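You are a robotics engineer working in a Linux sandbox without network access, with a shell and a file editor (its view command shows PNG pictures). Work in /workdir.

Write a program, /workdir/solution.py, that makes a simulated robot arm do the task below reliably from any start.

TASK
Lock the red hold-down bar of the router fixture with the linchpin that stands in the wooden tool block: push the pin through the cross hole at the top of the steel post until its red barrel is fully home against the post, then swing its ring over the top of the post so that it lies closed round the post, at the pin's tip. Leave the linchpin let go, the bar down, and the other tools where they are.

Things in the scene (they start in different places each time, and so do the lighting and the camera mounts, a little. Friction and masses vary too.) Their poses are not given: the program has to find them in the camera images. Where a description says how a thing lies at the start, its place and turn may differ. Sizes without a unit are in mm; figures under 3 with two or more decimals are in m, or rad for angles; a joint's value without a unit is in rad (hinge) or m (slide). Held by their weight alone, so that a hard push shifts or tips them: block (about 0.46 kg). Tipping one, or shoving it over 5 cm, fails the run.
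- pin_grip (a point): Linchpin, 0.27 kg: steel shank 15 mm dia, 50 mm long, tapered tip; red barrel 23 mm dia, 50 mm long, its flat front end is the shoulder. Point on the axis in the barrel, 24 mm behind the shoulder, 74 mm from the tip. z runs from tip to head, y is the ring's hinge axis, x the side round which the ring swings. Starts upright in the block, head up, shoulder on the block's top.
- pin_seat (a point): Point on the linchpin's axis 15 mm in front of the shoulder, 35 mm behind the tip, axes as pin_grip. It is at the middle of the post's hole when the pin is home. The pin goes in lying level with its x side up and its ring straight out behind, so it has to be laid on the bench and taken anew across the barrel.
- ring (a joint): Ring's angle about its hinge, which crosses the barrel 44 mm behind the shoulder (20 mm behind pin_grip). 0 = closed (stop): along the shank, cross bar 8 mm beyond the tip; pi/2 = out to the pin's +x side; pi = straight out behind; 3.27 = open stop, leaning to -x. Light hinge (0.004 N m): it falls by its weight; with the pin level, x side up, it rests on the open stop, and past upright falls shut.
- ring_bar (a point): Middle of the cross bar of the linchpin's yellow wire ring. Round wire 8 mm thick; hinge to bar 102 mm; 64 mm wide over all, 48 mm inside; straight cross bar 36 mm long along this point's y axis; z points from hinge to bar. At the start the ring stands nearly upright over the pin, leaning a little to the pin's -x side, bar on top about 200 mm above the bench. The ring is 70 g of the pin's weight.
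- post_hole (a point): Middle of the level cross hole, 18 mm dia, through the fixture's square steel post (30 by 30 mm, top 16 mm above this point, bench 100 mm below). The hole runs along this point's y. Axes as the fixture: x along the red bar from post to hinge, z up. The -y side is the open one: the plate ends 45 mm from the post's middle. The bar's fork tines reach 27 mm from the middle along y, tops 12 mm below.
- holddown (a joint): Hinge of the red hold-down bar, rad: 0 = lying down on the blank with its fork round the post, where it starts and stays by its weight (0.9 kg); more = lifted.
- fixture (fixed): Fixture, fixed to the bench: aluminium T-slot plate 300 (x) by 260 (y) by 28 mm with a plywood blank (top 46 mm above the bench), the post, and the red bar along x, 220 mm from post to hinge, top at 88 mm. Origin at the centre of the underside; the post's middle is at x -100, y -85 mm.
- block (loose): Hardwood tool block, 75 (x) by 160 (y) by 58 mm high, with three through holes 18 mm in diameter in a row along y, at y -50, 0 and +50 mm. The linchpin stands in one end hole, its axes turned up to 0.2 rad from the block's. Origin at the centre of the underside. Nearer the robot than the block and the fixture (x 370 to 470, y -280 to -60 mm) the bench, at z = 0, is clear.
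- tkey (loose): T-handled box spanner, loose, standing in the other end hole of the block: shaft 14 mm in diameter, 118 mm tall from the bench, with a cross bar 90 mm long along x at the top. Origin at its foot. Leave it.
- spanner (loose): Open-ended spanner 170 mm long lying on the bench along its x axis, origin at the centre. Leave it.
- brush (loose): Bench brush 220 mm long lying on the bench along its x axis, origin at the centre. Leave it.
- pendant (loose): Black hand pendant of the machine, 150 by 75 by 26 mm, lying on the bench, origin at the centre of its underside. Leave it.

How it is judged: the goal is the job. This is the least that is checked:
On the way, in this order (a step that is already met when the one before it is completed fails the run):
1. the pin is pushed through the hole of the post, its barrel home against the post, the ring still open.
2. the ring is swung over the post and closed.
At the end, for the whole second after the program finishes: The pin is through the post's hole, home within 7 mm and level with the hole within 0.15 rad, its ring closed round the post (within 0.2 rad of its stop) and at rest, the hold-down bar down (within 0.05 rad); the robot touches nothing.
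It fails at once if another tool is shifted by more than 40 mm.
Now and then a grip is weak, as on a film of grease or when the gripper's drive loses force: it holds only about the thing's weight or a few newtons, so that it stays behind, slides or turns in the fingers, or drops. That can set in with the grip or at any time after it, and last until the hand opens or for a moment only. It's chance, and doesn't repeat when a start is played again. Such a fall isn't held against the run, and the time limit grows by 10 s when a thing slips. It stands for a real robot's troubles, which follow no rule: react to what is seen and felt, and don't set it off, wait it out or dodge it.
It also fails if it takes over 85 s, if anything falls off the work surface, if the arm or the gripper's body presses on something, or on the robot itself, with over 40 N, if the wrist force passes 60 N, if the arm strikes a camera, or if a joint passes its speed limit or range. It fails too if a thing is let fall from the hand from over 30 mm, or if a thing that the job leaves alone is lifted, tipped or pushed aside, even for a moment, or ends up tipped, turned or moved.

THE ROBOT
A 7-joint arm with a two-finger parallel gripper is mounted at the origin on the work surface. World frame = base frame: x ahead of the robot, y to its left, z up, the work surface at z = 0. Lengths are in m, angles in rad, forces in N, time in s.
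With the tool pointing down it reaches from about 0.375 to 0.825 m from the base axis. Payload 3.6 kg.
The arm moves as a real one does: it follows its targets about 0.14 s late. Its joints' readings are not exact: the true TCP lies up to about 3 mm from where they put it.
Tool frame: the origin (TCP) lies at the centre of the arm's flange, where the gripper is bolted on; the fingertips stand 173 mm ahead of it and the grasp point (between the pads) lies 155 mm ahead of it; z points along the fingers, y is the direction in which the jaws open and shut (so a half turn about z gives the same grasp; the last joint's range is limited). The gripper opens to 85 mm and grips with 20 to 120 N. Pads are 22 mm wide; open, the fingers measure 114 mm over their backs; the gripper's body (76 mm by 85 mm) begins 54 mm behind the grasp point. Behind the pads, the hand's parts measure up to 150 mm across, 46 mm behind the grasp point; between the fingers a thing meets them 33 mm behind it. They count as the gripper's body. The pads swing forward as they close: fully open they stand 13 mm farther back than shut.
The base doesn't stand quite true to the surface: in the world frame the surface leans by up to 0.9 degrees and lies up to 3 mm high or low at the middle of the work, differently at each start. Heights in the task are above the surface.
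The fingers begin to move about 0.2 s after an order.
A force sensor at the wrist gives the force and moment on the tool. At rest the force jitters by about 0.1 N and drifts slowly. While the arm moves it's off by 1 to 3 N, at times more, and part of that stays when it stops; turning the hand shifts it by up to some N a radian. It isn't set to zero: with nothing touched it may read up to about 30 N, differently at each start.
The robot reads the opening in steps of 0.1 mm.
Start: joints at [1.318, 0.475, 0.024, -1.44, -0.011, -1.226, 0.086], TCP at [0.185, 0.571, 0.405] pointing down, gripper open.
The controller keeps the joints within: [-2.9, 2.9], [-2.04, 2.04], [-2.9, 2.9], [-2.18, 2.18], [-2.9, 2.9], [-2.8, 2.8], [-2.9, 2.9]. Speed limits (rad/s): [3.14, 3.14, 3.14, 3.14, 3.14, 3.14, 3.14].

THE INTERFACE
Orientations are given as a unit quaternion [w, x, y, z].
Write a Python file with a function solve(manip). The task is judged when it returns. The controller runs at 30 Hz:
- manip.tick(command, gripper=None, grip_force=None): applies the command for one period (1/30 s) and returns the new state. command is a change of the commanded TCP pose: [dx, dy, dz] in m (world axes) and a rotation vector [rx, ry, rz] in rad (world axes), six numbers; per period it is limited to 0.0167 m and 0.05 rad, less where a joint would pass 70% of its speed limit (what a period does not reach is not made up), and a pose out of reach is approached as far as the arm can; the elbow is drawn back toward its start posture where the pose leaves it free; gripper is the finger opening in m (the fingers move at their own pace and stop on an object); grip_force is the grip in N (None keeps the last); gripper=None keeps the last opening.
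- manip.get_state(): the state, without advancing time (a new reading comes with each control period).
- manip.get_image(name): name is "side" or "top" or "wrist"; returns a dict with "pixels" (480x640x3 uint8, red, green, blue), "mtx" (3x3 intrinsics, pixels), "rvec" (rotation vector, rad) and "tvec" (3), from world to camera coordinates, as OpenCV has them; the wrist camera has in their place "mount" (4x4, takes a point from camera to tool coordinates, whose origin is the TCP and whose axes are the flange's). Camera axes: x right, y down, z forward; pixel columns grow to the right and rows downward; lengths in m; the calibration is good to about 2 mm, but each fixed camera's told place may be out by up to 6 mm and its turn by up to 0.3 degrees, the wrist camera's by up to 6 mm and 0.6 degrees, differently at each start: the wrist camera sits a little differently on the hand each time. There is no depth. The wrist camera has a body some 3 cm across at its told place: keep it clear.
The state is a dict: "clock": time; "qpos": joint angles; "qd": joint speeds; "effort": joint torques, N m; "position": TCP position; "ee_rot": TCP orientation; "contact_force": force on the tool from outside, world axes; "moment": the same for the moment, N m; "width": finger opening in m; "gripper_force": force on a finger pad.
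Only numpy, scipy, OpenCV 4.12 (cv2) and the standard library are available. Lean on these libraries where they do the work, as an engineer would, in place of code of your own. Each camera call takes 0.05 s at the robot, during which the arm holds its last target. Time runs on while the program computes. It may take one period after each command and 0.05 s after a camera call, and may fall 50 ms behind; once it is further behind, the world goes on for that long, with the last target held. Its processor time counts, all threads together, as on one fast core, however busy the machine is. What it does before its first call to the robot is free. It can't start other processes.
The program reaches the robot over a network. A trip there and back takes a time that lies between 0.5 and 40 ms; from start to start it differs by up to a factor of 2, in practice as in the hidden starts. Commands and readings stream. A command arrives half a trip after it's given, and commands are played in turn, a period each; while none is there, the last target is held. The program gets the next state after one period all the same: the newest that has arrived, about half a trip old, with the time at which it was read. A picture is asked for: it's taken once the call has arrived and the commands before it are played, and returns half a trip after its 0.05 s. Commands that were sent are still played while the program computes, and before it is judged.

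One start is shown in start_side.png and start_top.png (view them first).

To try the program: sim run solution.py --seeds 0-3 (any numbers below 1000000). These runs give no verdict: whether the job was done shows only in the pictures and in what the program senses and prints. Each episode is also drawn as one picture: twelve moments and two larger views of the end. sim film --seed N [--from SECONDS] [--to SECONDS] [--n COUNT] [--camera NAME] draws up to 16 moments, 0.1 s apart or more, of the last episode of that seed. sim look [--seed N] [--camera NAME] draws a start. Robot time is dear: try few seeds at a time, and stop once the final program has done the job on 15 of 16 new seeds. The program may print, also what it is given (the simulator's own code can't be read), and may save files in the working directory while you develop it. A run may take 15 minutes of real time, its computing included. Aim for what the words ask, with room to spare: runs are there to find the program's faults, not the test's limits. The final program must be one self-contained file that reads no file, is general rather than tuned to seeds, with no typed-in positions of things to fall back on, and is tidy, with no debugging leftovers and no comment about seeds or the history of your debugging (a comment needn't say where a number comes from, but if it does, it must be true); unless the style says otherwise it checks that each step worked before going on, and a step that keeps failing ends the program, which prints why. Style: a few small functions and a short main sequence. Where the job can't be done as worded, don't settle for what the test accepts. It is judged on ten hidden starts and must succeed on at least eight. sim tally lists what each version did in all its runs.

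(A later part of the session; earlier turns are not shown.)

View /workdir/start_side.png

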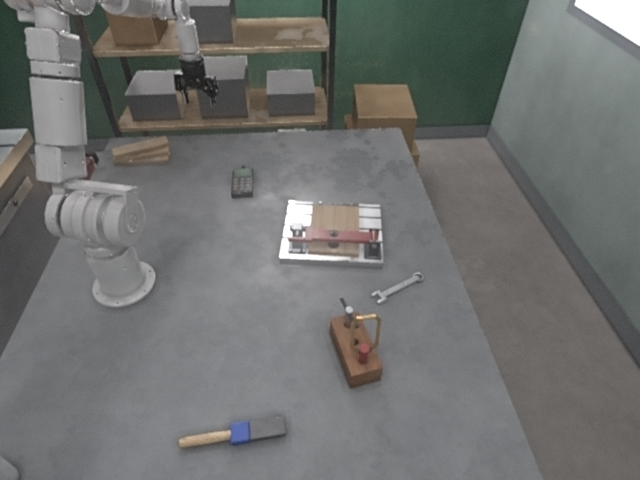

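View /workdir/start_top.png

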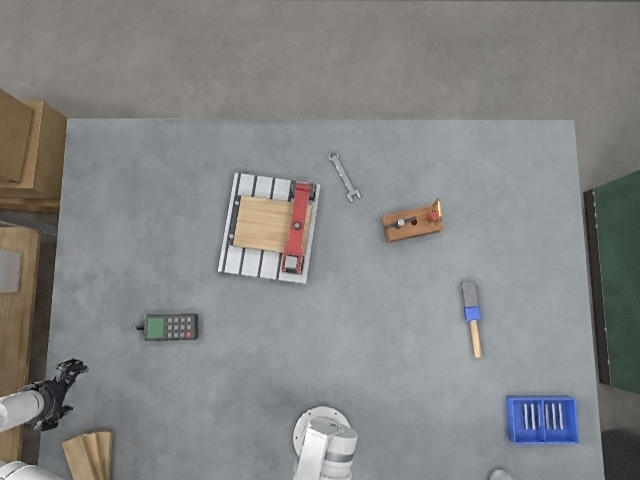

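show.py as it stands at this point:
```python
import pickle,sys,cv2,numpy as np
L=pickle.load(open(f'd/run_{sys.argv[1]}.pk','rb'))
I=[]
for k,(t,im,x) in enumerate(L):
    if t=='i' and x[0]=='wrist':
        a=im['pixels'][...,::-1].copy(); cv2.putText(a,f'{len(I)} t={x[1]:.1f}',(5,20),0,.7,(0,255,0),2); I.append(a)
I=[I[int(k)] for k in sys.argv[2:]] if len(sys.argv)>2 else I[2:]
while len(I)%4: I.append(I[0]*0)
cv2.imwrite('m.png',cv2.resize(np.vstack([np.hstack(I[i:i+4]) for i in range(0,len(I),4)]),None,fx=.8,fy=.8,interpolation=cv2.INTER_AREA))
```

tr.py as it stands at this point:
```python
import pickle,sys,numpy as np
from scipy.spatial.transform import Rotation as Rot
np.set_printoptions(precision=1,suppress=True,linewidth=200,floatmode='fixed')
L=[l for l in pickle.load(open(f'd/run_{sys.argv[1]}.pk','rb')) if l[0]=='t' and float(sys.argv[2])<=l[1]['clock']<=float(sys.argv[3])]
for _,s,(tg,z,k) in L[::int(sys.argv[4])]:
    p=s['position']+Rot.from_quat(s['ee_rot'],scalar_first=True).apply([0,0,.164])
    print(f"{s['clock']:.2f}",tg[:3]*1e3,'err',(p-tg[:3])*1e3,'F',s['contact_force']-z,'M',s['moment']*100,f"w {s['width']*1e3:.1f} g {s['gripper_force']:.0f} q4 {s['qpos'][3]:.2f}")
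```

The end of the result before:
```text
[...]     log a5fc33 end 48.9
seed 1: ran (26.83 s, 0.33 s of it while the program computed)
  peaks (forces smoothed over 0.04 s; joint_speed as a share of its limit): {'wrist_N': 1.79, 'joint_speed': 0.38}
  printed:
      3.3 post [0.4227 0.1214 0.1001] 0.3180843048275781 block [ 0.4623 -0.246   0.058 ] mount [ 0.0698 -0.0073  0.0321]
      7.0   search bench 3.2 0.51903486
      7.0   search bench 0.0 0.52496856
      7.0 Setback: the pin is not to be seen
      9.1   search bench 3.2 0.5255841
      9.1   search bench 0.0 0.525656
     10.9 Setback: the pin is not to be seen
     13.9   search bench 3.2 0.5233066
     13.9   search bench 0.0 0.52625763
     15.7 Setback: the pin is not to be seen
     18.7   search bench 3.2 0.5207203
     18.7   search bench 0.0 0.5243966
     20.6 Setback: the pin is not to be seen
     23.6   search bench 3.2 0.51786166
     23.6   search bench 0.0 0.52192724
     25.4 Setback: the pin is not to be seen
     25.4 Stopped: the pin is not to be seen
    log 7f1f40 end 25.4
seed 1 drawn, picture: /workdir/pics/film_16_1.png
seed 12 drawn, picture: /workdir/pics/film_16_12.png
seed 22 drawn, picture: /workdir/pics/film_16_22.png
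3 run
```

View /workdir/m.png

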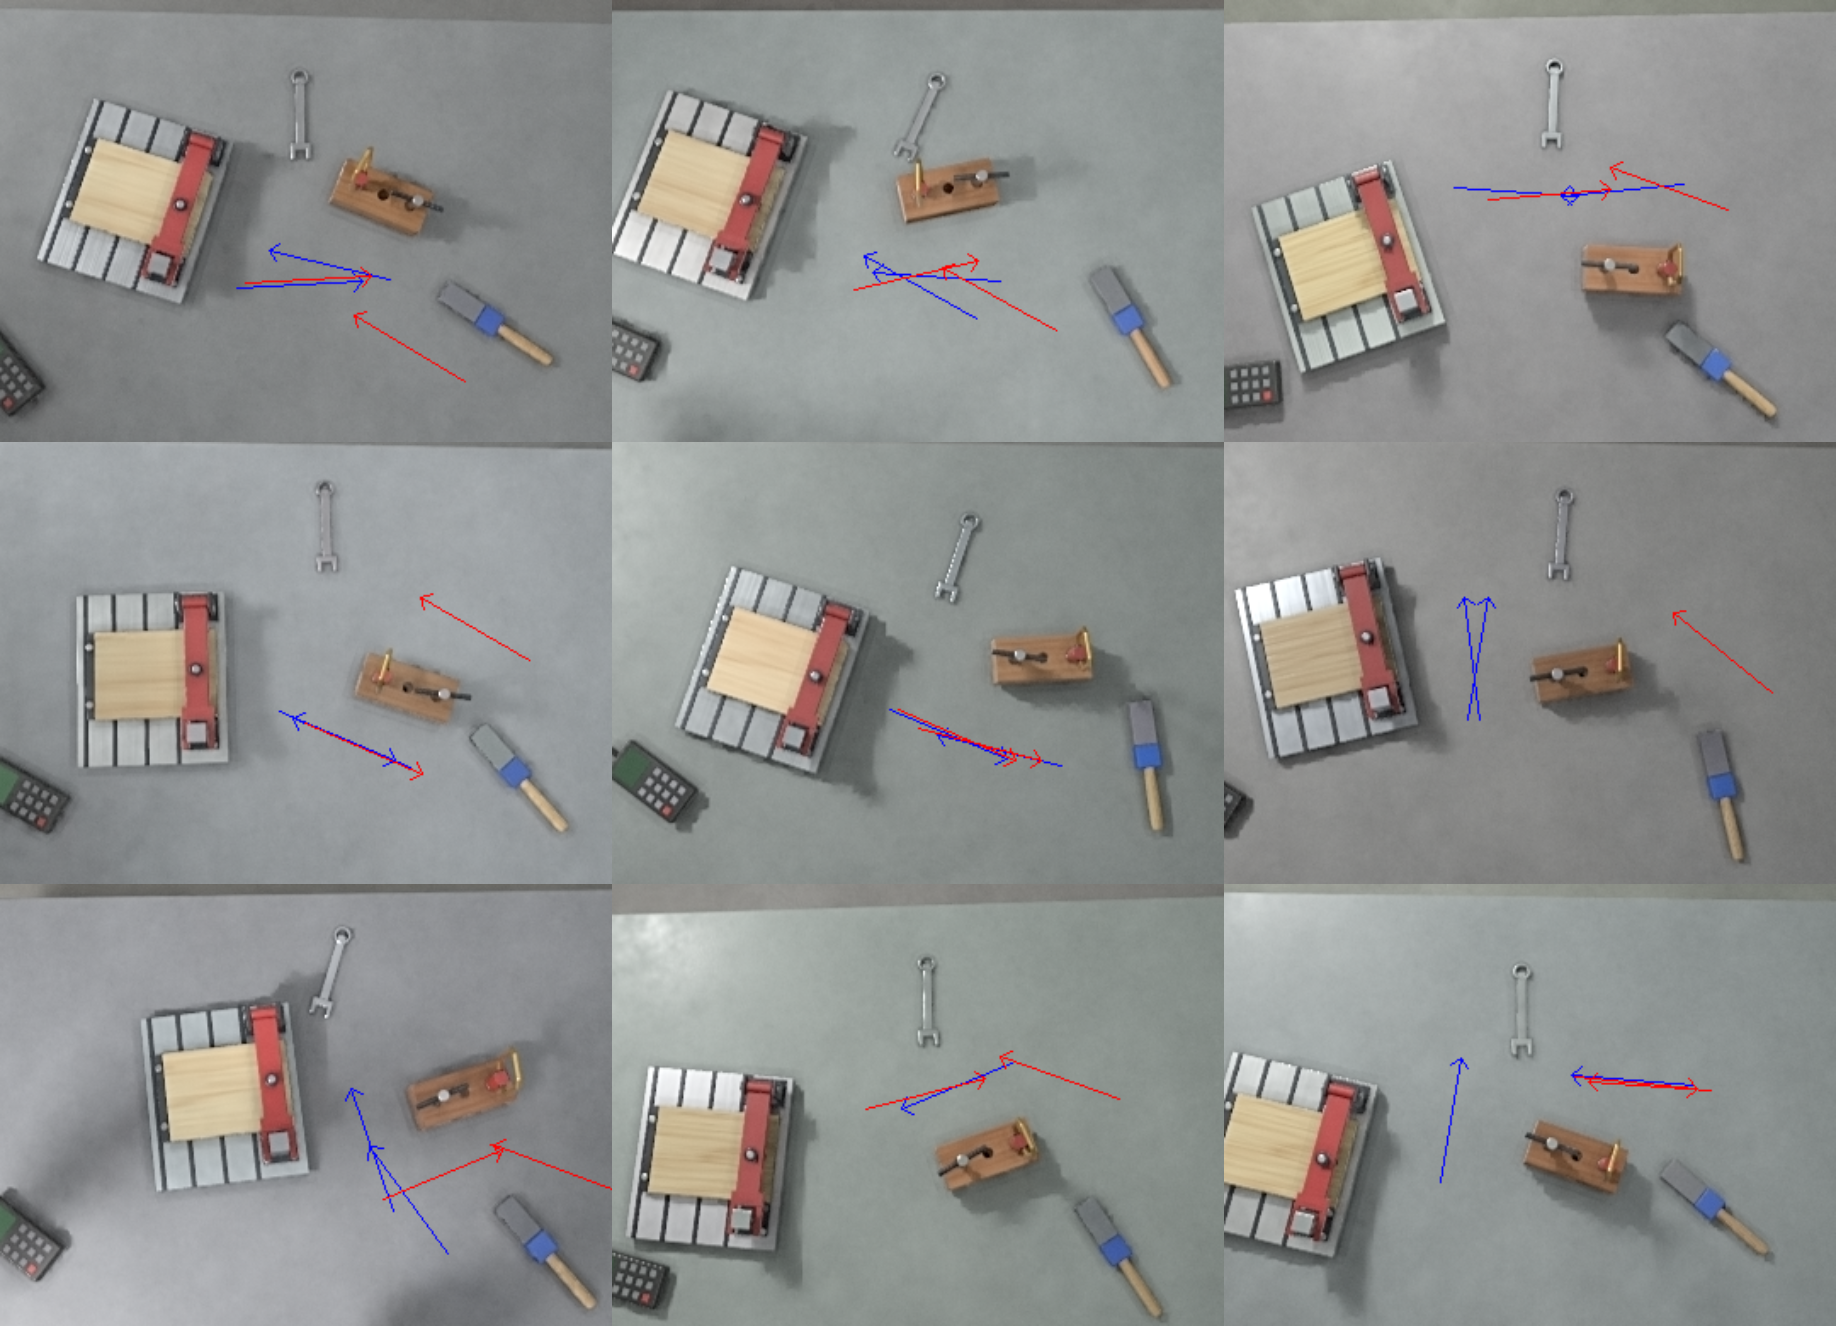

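```bash
cd /workdir; python3 show.py 7f1f40 3 4 5 6; cp m.png m0.png; python3 show.py a5fc33 3 4 5 6 7 9 12 13; cp m.png m1.png; python3 show.py 1d48e9 3 4 5 6 8 9 11 12; python3 -c "
import cv2,numpy as np
cv2.imwrite('m.png',np.vstack([cv2.imread(f) for f in ('m0.png','m1.png','m.png')]))"; python3 tr.py 1d48e9 8 21 6;  python3 tr.py a5fc33 35.5 37.5 2
```

View /workdir/m.png

```text
8.01 [ 452.9 -204.2  229.3] err [ 1.0 -0.1 -1.1] F [ 0.6  1.1 -0.1] M [-82.8  32.8  22.8] w 35.0 g 0 q4 -1.70
8.21 [ 452.9 -204.2  226.3] err [-0.3 -3.1  2.9] F [-0.2 -0.1 -0.1] M [-87.5  35.6  22.9] w 35.0 g 0 q4 -1.70
8.41 [ 452.9 -204.2  209.3] err [ 0.1 -1.1 15.4] F [ 0.3 -0.2  0.6] M [-84.4  33.2  21.8] w 35.0 g 0 q4 -1.71
8.61 [ 452.9 -204.2  201.3] err [ 0.0 -0.1  7.9] F [-0.2 -0.3 -0.8] M [-84.6  32.2  22.9] w 35.0 g 0 q4 -1.74
8.81 [ 452.9 -204.2  201.3] err [0.0 0.2 0.9] F [0.0 0.1 0.1] M [-84.7  32.2  22.9] w 35.0 g 0 q4 -1.75
9.01 [ 452.9 -204.2  201.3] err [-0.0  0.2 -0.4] F [-0.1 -0.3  0.1] M [-84.5  32.1  23.4] w 23.0 g 0 q4 -1.75
9.21 [ 452.9 -204.2  201.3] err [ 0.1  0.0 -0.9] F [0.1 0.6 7.5] M [-73.3  32.2  22.2] w 5.5 g 59 q4 -1.75
9.41 [ 452.9 -204.2  203.6] err [ 0.1  0.1 -3.2] F [-0.0  0.6  7.8] M [-73.7  31.2  22.3] w 5.5 g 59 q4 -1.75
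9.61 [ 452.9 -204.2  220.1] err [ -1.5   0.8 -17.5] F [ 0.8  0.1 -3.5] M [-86.7  20.6  23.8] w 5.5 g 58 q4 -1.75
9.81 [ 452.9 -204.2  244.7] err [ -1.3   0.6 -22.9] F [ 0.3  0.4 -3.8] M [-82.4  33.0  23.2] w 5.5 g 58 q4 -1.73
10.01 [ 452.9 -204.2  265.1] err [ -0.3   0.2 -17.9] F [-0.1 -0.1 -2.4] M [-82.3  31.4  23.2] w 5.5 g 58 q4 -1.69
10.21 [ 453.2 -204.6  271.3] err [-0.3  0.5 -5.5] F [ 0.1 -0.3 -2.6] M [-83.4  31.5  22.8] w 5.5 g 58 q4 -1.66
10.41 [ 466.2 -224.0  271.3] err [-12.3  18.8   1.1] F [-2.5  1.2 -1.6] M [-72.1  48.1  23.1] w 5.5 g 59 q4 -1.65
10.61 [ 491.8 -268.2  271.3] err [-21.2  40.9   2.3] F [-1.3  0.7 -2.9] M [-73.2  41.6  23.5] w 5.5 g 59 q4 -1.58
10.81 [ 517.7 -324.3  271.3] err [-21.2  51.2   2.4] F [ 0.7 -0.1 -2.7] M [-76.6  31.3  24.3] w 5.5 g 59 q4 -1.46
11.01 [ 534.5 -371.5  271.3] err [-12.0  43.6   2.0] F [ 2.1 -0.4 -2.3] M [-85.6  18.7  25.7] w 5.5 g 59 q4 -1.31
11.21 [ 540.0 -390.0  271.3] err [-6.2 13.7  1.5] F [ 0.1 -3.3 -3.6] M [-102.6   32.0   26.4] w 5.5 g 59 q4 -1.19
11.41 [ 540.0 -390.0  245.5] err [-1.6 -0.1 24.6] F [-0.7 -0.0 -3.4] M [-85.9  35.8  26.6] w 5.5 g 59 q4 -1.16
11.61 [ 540.0 -390.0  213.5] err [ 1.8 -0.8 28.5] F [ 0.1  0.1 -2.4] M [-81.3  26.5  26.3] w 5.5 g 59 q4 -1.20
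11.81 [ 543.0 -384.1  210.0] err [-2.0 -6.2  6.5] F [ 0.4  0.4 -3.7] M [-75.4  28.9  26.5] w 5.5 g 59 q4 -1.24
12.01 [ 553.1 -363.1  200.8] err [ -8.9 -19.6   7.4] F [ 0.3 -1.6 -2.8] M [-78.3  32.7  26.7] w 5.5 g 59 q4 -1.27
12.21 [ 566.1 -332.6  187.6] err [-10.9 -27.1  11.6] F [-1.1 -0.4 -3.1] M [-54.4  20.3  29.0] w 5.5 g 59 q4 -1.33
12.41 [ 577.5 -301.8  174.5] err [ -8.9 -26.1  11.3] F [-0.5  0.1 -3.9] M [-21.7   7.7  31.4] w 5.5 g 59 q4 -1.38
12.61 [ 584.4 -280.1  165.3] err [ -2.1 -13.1   7.5] F [-1.1  0.4 -1.3] M [-8.9 15.3 25.1] w 5.5 g 59 q4 -1.41
12.81 [ 586.3 -273.8  162.5] err [3.1 1.4 1.5] F [-0.3  0.6 -2.5] M [19.4 -2.8 28.5] w 5.5 g 59 q4 -1.42
13.01 [ 588.9 -268.0  154.4] err [ 0.1 -2.2  7.4] F [ 0.2 -0.2 -1.6] M [13.2 -3.7 31.2] w 5.5 g 59 q4 -1.42
13.21 [ 594.3 -255.4  136.7] err [ -6.8 -15.3  16.2] F [ 0.0 -0.5 -1.6] M [14.6 -1.6 29.8] w 5.5 g 59 q4 -1.42
13.41 [ 600.6 -239.7  115.1] err [ -6.6 -16.3  18.8] F [-0.3  0.4 -2.2] M [15.8 -0.3 28.7] w 5.5 g 59 q4 -1.43
13.61 [ 605.7 -226.0   96.3] err [ -4.5 -12.6  16.3] F [ 0.9 -0.2 -2.9] M [16.0 -2.2 29.2] w 5.5 g 59 q4 -1.43
13.81 [ 608.3 -218.7   86.3] err [-2.6 -6.1  8.3] F [ 0.1 -0.4 -2.3] M [16.8 -3.7 30.5] w 5.5 g 59 q4 -1.43
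14.01 [ 609.0 -216.9   83.1] err [-1.2 -1.1  3.3] F [-0.0 -0.9 -0.9] M [-16.9  10.6  30.2] w 5.5 g 59 q4 -1.43
14.21 [ 611.5 -211.0   71.0] err [-0.3  0.7  7.8] F [1.2 1.0 2.5] M [-74.3  42.4  22.4] w 5.5 g 59 q4 -1.43
14.41 [ 615.2 -202.0   52.6] err [-1.5 -4.1 14.0] F [0.6 1.1 4.4] M [-70.5  31.8  28.2] w 5.5 g 61 q4 -1.45
14.61 [ 618.7 -192.9   34.3] err [-2.0 -5.1 13.9] F [0.1 0.0 6.2] M [-120.0   45.1   30.2] w 5.5 g 62 q4 -1.47
14.81 [ 621.0 -186.9   22.1] err [-1.9 -6.0  8.8] F [ 1.0 -0.5  3.2] M [-93.8  25.1  33.8] w 5.5 g 64 q4 -1.50
15.01 [ 621.4 -185.6   19.6] err [-1.7 -5.1  0.8] F [ 0.0 -0.7  1.4] M [-119.6   39.6   32.7] w 5.5 g 65 q4 -1.51
15.21 [ 621.4 -185.6   19.6] err [-1.5 -1.9 -0.4] F [-0.2 -1.1  3.0] M [-137.0   54.8   27.6] w 5.5 g 65 q4 -1.51
15.41 [ 621.4 -185.6   19.6] err [-0.4  0.2 -0.5] F [-0.6 -2.4 -0.1] M [-117.8   39.9   28.4] w 8.0 g 2 q4 -1.51
15.61 [ 621.4 -185.6   19.6] err [ 0.5  1.6 -0.5] F [ 0.1  0.2 -0.0] M [-84.9  32.7  27.9] w 30.0 g 0 q4 -1.51
15.81 [ 621.4 -185.6   39.1] err [ -0.4   0.6 -19.6] F [ 0.2 -0.2 -1.1] M [-85.0  30.8  27.1] w 30.0 g 0 q4 -1.51
16.01 [ 621.4 -185.6   84.7] err [ -1.3   0.6 -39.3] F [ 1.1  0.3 -0.0] M [-84.1  33.5  26.9] w 30.0 g 0 q4 -1.50
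16.21 [ 621.4 -185.6   97.6] err [  0.1  -0.2 -11.2] F [ 0.6 -0.2  1.9] M [-83.8  33.5  26.8] w 30.0 g 0 q4 -1.47
16.41 [ 621.0 -185.2   97.6] err [ 0.2  0.2 -1.2] F [ 0.3  0.1 -0.1] M [-83.4  33.0  27.9] w 30.0 g 0 q4 -1.46
16.61 [ 620.1 -184.3   97.6] err [ 0.7 -0.6  1.0] F [0.1 0.5 0.2] M [-83.4  34.8  32.8] w 30.0 g 0 q4 -1.46
16.81 [ 618.9 -183.0   97.6] err [ 1.6 -1.0  3.4] F [-0.2 -0.4 -0.1] M [-81.4  37.2  41.5] w 30.0 g 0 q4 -1.45
17.01 [ 617.5 -181.6   97.6] err [ 1.8 -1.1  3.5] F [ 0.4 -0.6 -0.3] M [-78.1  40.0  51.0] w 30.0 g 0 q4 -1.45
17.21 [ 616.0 -180.1   97.6] err [ 1.9 -1.0  3.4] F [0.5 0.2 0.3] M [-74.9  41.4  59.5] w 30.0 g 0 q4 -1.44
17.41 [ 614.7 -178.7   97.6] err [ 1.8 -0.7  3.4] F [-0.1 -0.2  0.4] M [-69.2  42.1  63.2] w 30.0 g 0 q4 -1.43
17.61 [ 613.7 -177.7   97.6] err [ 1.6 -0.4  3.4] F [ 1.0 -0.4 -0.6] M [-65.7  41.4  63.5] w 30.0 g 0 q4 -1.43
17.81 [ 613.1 -177.1   97.6] err [1.3 0.1 3.3] F [ 0.5 -1.2 -0.1] M [-62.2  40.6  60.8] w 30.0 g 0 q4 -1.42
18.01 [ 613.0 -177.0   97.6] err [1.2 0.3 3.4] F [ 1.1 -1.0  0.4] M [-60.5  39.6  58.7] w 30.0 g 0 q4 -1.42
18.21 [ 613.0 -177.0   97.6] err [1.8 0.9 2.0] F [ 1.0 -0.7  0.4] M [-60.7  37.6  58.6] w 30.0 g 0 q4 -1.42
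18.55 [ 611.6 -183.7   94.3] err [1.4 6.9 1.9] F [ 0.6 -0.9  0.2] M [-59.2  38.6  58.6] w 30.0 g 0 q4 -1.43
18.75 [ 599.9 -228.1   72.2] err [12.8 44.6 20.9] F [0.9 1.6 1.2] M [-46.6  36.7  60.1] w 39.7 g 0 q4 -1.44
18.95 [ 582.0 -279.4   46.1] err [17.9 46.4 25.8] F [ 2.4 -0.2  0.2] M [-60.6  39.2  59.7] w 40.0 g 0 q4 -1.45
19.15 [ 574.9 -296.5   37.3] err [ 4.8 10.1 11.3] F [-1.0 -3.2 -0.5] M [-81.4  49.4  59.5] w 40.0 g 0 q4 -1.45
19.35 [ 574.9 -296.5   37.3] err [ 0.3 -0.6  2.5] F [ 1.3 -0.7 -0.0] M [-62.3  39.5  59.6] w 40.0 g 0 q4 -1.46
19.55 [ 574.9 -296.5   37.3] err [0.5 0.5 0.6] F [ 1.0 -1.0  0.1] M [-60.2  38.5  58.4] w 40.0 g 0 q4 -1.46
19.75 [ 574.9 -296.5   37.3] err [-0.0  0.7 -1.0] F [ 1.3 -0.9 -0.0] M [-60.5  39.6  59.5] w 40.0 g 0 q4 -1.46
19.95 [ 574.9 -296.5   26.4] err [-0.3  0.4  8.2] F [-0.1  0.1 -0.1] M [-61.1  39.4  59.3] w 40.0 g 0 q4 -1.47
20.15 [ 574.9 -296.5   10.7] err [ 0.6 -0.1 14.4] F [-0.5 -0.3  0.2] M [-61.2  39.2  58.5] w 40.0 g 0 q4 -1.47
20.35 [ 574.9 -296.5    9.3] err [-0.1  0.2  2.1] F [-0.6  0.1 -0.1] M [-60.0  39.0  58.9] w 40.0 g 0 q4 -1.48
20.55 [ 574.9 -296.5    9.3] err [-0.0  0.1  1.4] F [-2.3  2.0 15.3] M [-39.4  48.3  61.6] w 40.0 g 8 q4 -1.48
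20.75 [ 574.9 -296.5    9.3] err [ 5.0 -1.8  3.0] F [ 1.3 -1.6 29.4] M [-97.1   5.4  59.1] w 20.2 g 88 q4 -1.48
20.95 [ 574.9 -296.5    9.3] err [ 5.0 -1.8  3.0] F [ 2.3 -0.8 28.7] M [-83.6 -15.5  59.7] w 20.2 g 88 q4 -1.48
35.52 [487.1 -58.7  96.7] err [ 0.2 -1.5  0.0] F [ 0.0  0.0 -0.2] M [-73.9 -52.2  48.5] w 20.1 g 88 q4 -1.91
35.58 [487.0 -58.2  96.7] err [ 0.2 -1.4 -0.0] F [-0.2  0.0 -0.0] M [-74.0 -52.5  48.9] w 20.1 g 88 q4 -1.91
35.65 [487.0 -57.7  96.7] err [ 0.2 -1.4  0.0] F [0.2 0.1 0.2] M [-73.6 -52.5  48.6] w 20.1 g 88 q4 -1.91
35.72 [486.9 -57.2  96.7] err [ 0.2 -1.6  0.0] F [ 0.1 -1.0  0.0] M [-96.6 -54.8  49.2] w 20.1 g 88 q4 -1.91
35.78 [486.9 -56.7  96.7] err [ 0.3 -2.1  0.1] F [ 0.1 -2.4 -0.3] M [-122.8  -53.6   50.0] w 20.1 g 88 q4 -1.91
35.85 [486.8 -56.3  96.7] err [ 0.3 -2.4  0.1] F [-0.2 -3.4 -0.5] M [-141.0  -52.7   50.3] w 20.1 g 88 q4 -1.91
35.92 [486.8 -55.9  96.7] err [ 0.4 -2.8  0.2] F [-0.0 -3.5 -0.7] M [-142.7  -52.6   49.1] w 20.1 g 88 q4 -1.91
35.98 [486.7 -55.5  96.7] err [ 0.4 -3.2  0.2] F [-0.3 -4.4 -0.5] M [-160.3  -51.9   49.8] w 20.1 g 88 q4 -1.91
36.05 [486.7 -55.2  96.7] err [ 0.5 -3.5  0.3] F [ 0.1 -4.1 -0.8] M [-155.6  -52.8   51.0] w 20.1 g 88 q4 -1.91
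36.12 [486.7 -54.8  96.7] err [ 0.5 -3.9  0.3] F [-0.1 -4.4 -0.8] M [-155.7  -52.2   51.4] w 20.1 g 88 q4 -1.91
36.18 [486.6 -54.5  96.7] err [ 0.6 -4.1  0.4] F [-0.3 -7.0 -0.7] M [-211.4  -49.7   55.0] w 20.1 g 88 q4 -1.91
36.25 [486.7 -54.8  96.7] err [ 0.6 -3.8  0.4] F [-0.4 -8.1 -1.2] M [-221.2  -49.8   55.6] w 20.1 g 88 q4 -1.91
36.32 [486.7 -55.6  96.7] err [ 0.5 -3.0  0.4] F [-0.2 -8.0 -1.2] M [-227.5  -49.6   55.6] w 20.1 g 88 q4 -1.91
36.38 [486.8 -56.4  96.7] err [ 0.4 -2.2  0.5] F [-0.2 -7.4 -1.0] M [-214.6  -49.8   55.1] w 20.1 g 88 q4 -1.91
36.45 [486.9 -57.2  96.7] err [ 0.3 -1.5  0.5] F [ 0.1 -6.4 -1.0] M [-199.1  -57.1   54.0] w 20.1 g 88 q4 -1.91
36.52 [487.0 -58.0  96.7] err [ 0.2 -0.7  0.5] F [ 1.1 -5.6 -0.8] M [-185.2  -73.7   51.0] w 20.1 g 88 q4 -1.91
36.58 [487.1 -58.8  96.7] err [0.1 0.1 0.5] F [ 1.6 -5.0 -0.3] M [-170.3  -77.9   48.9] w 20.1 g 88 q4 -1.91
36.65 [487.2 -59.6  96.7] err [-0.1  0.9  0.5] F [ 1.1 -4.4 -0.3] M [-152.9  -74.9   48.3] w 20.1 g 88 q4 -1.91
36.72 [487.3 -60.4  96.7] err [-0.5  1.6  0.4] F [ 1.2 -4.3  0.1] M [-154.2  -74.6   47.7] w 20.1 g 88 q4 -1.91
36.78 [487.4 -61.2  96.7] err [-1.0  2.4  0.4] F [ 0.7 -3.9 -0.4] M [-149.2  -68.6   47.9] w 20.1 g 88 q4 -1.91
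36.85 [487.5 -62.0  96.7] err [-0.9  3.2  0.5] F [-0.2 -3.7 -0.2] M [-149.5  -51.6   49.8] w 20.1 g 88 q4 -1.91
36.92 [487.6 -62.7  96.7] err [-0.5  4.0  0.8] F [-0.1 -2.9 -0.2] M [-137.9  -49.6   49.7] w 20.1 g 88 q4 -1.91
36.98 [487.6 -62.7  96.7] err [-0.2  4.0  0.8] F [-0.3 -1.2  0.3] M [-105.1  -50.7   49.0] w 20.1 g 88 q4 -1.91
37.05 [487.6 -62.7  96.7] err [-0.3  3.6  0.6] F [0.2 0.3 0.5] M [-72.3 -50.9  47.8] w 20.1 g 88 q4 -1.91
37.12 [487.6 -62.7  96.7] err [-0.3  2.9  0.4] F [0.1 0.2 0.5] M [-72.7 -51.6  47.7] w 20.1 g 88 q4 -1.91
37.18 [487.6 -62.7  96.7] err [-0.3  2.2  0.2] F [-0.2  0.3  0.6] M [-74.2 -51.9  47.9] w 22.5 g 11 q4 -1.91
37.25 [487.6 -62.7  96.7] err [-0.1  1.7  0.4] F [-0.2  0.6  3.2] M [-75.5 -53.3  47.9] w 32.1 g 0 q4 -1.91
37.32 [487.6 -62.7  96.7] err [-0.1  1.1  0.4] F [-0.2  0.2  2.8] M [-75.9 -52.9  48.1] w 39.7 g 0 q4 -1.90
37.38 [487.6 -62.7  96.7] err [-0.2  0.7  0.3] F [-0.2  0.4  2.9] M [-76.0 -52.6  48.8] w 40.0 g 0 q4 -1.90
37.45 [487.6 -62.7  97.5] err [-0.3  0.3 -0.7] F [0.1 0.2 2.9] M [-76.2 -52.9  48.0] w 40.0 g 0 q4 -1.90
```

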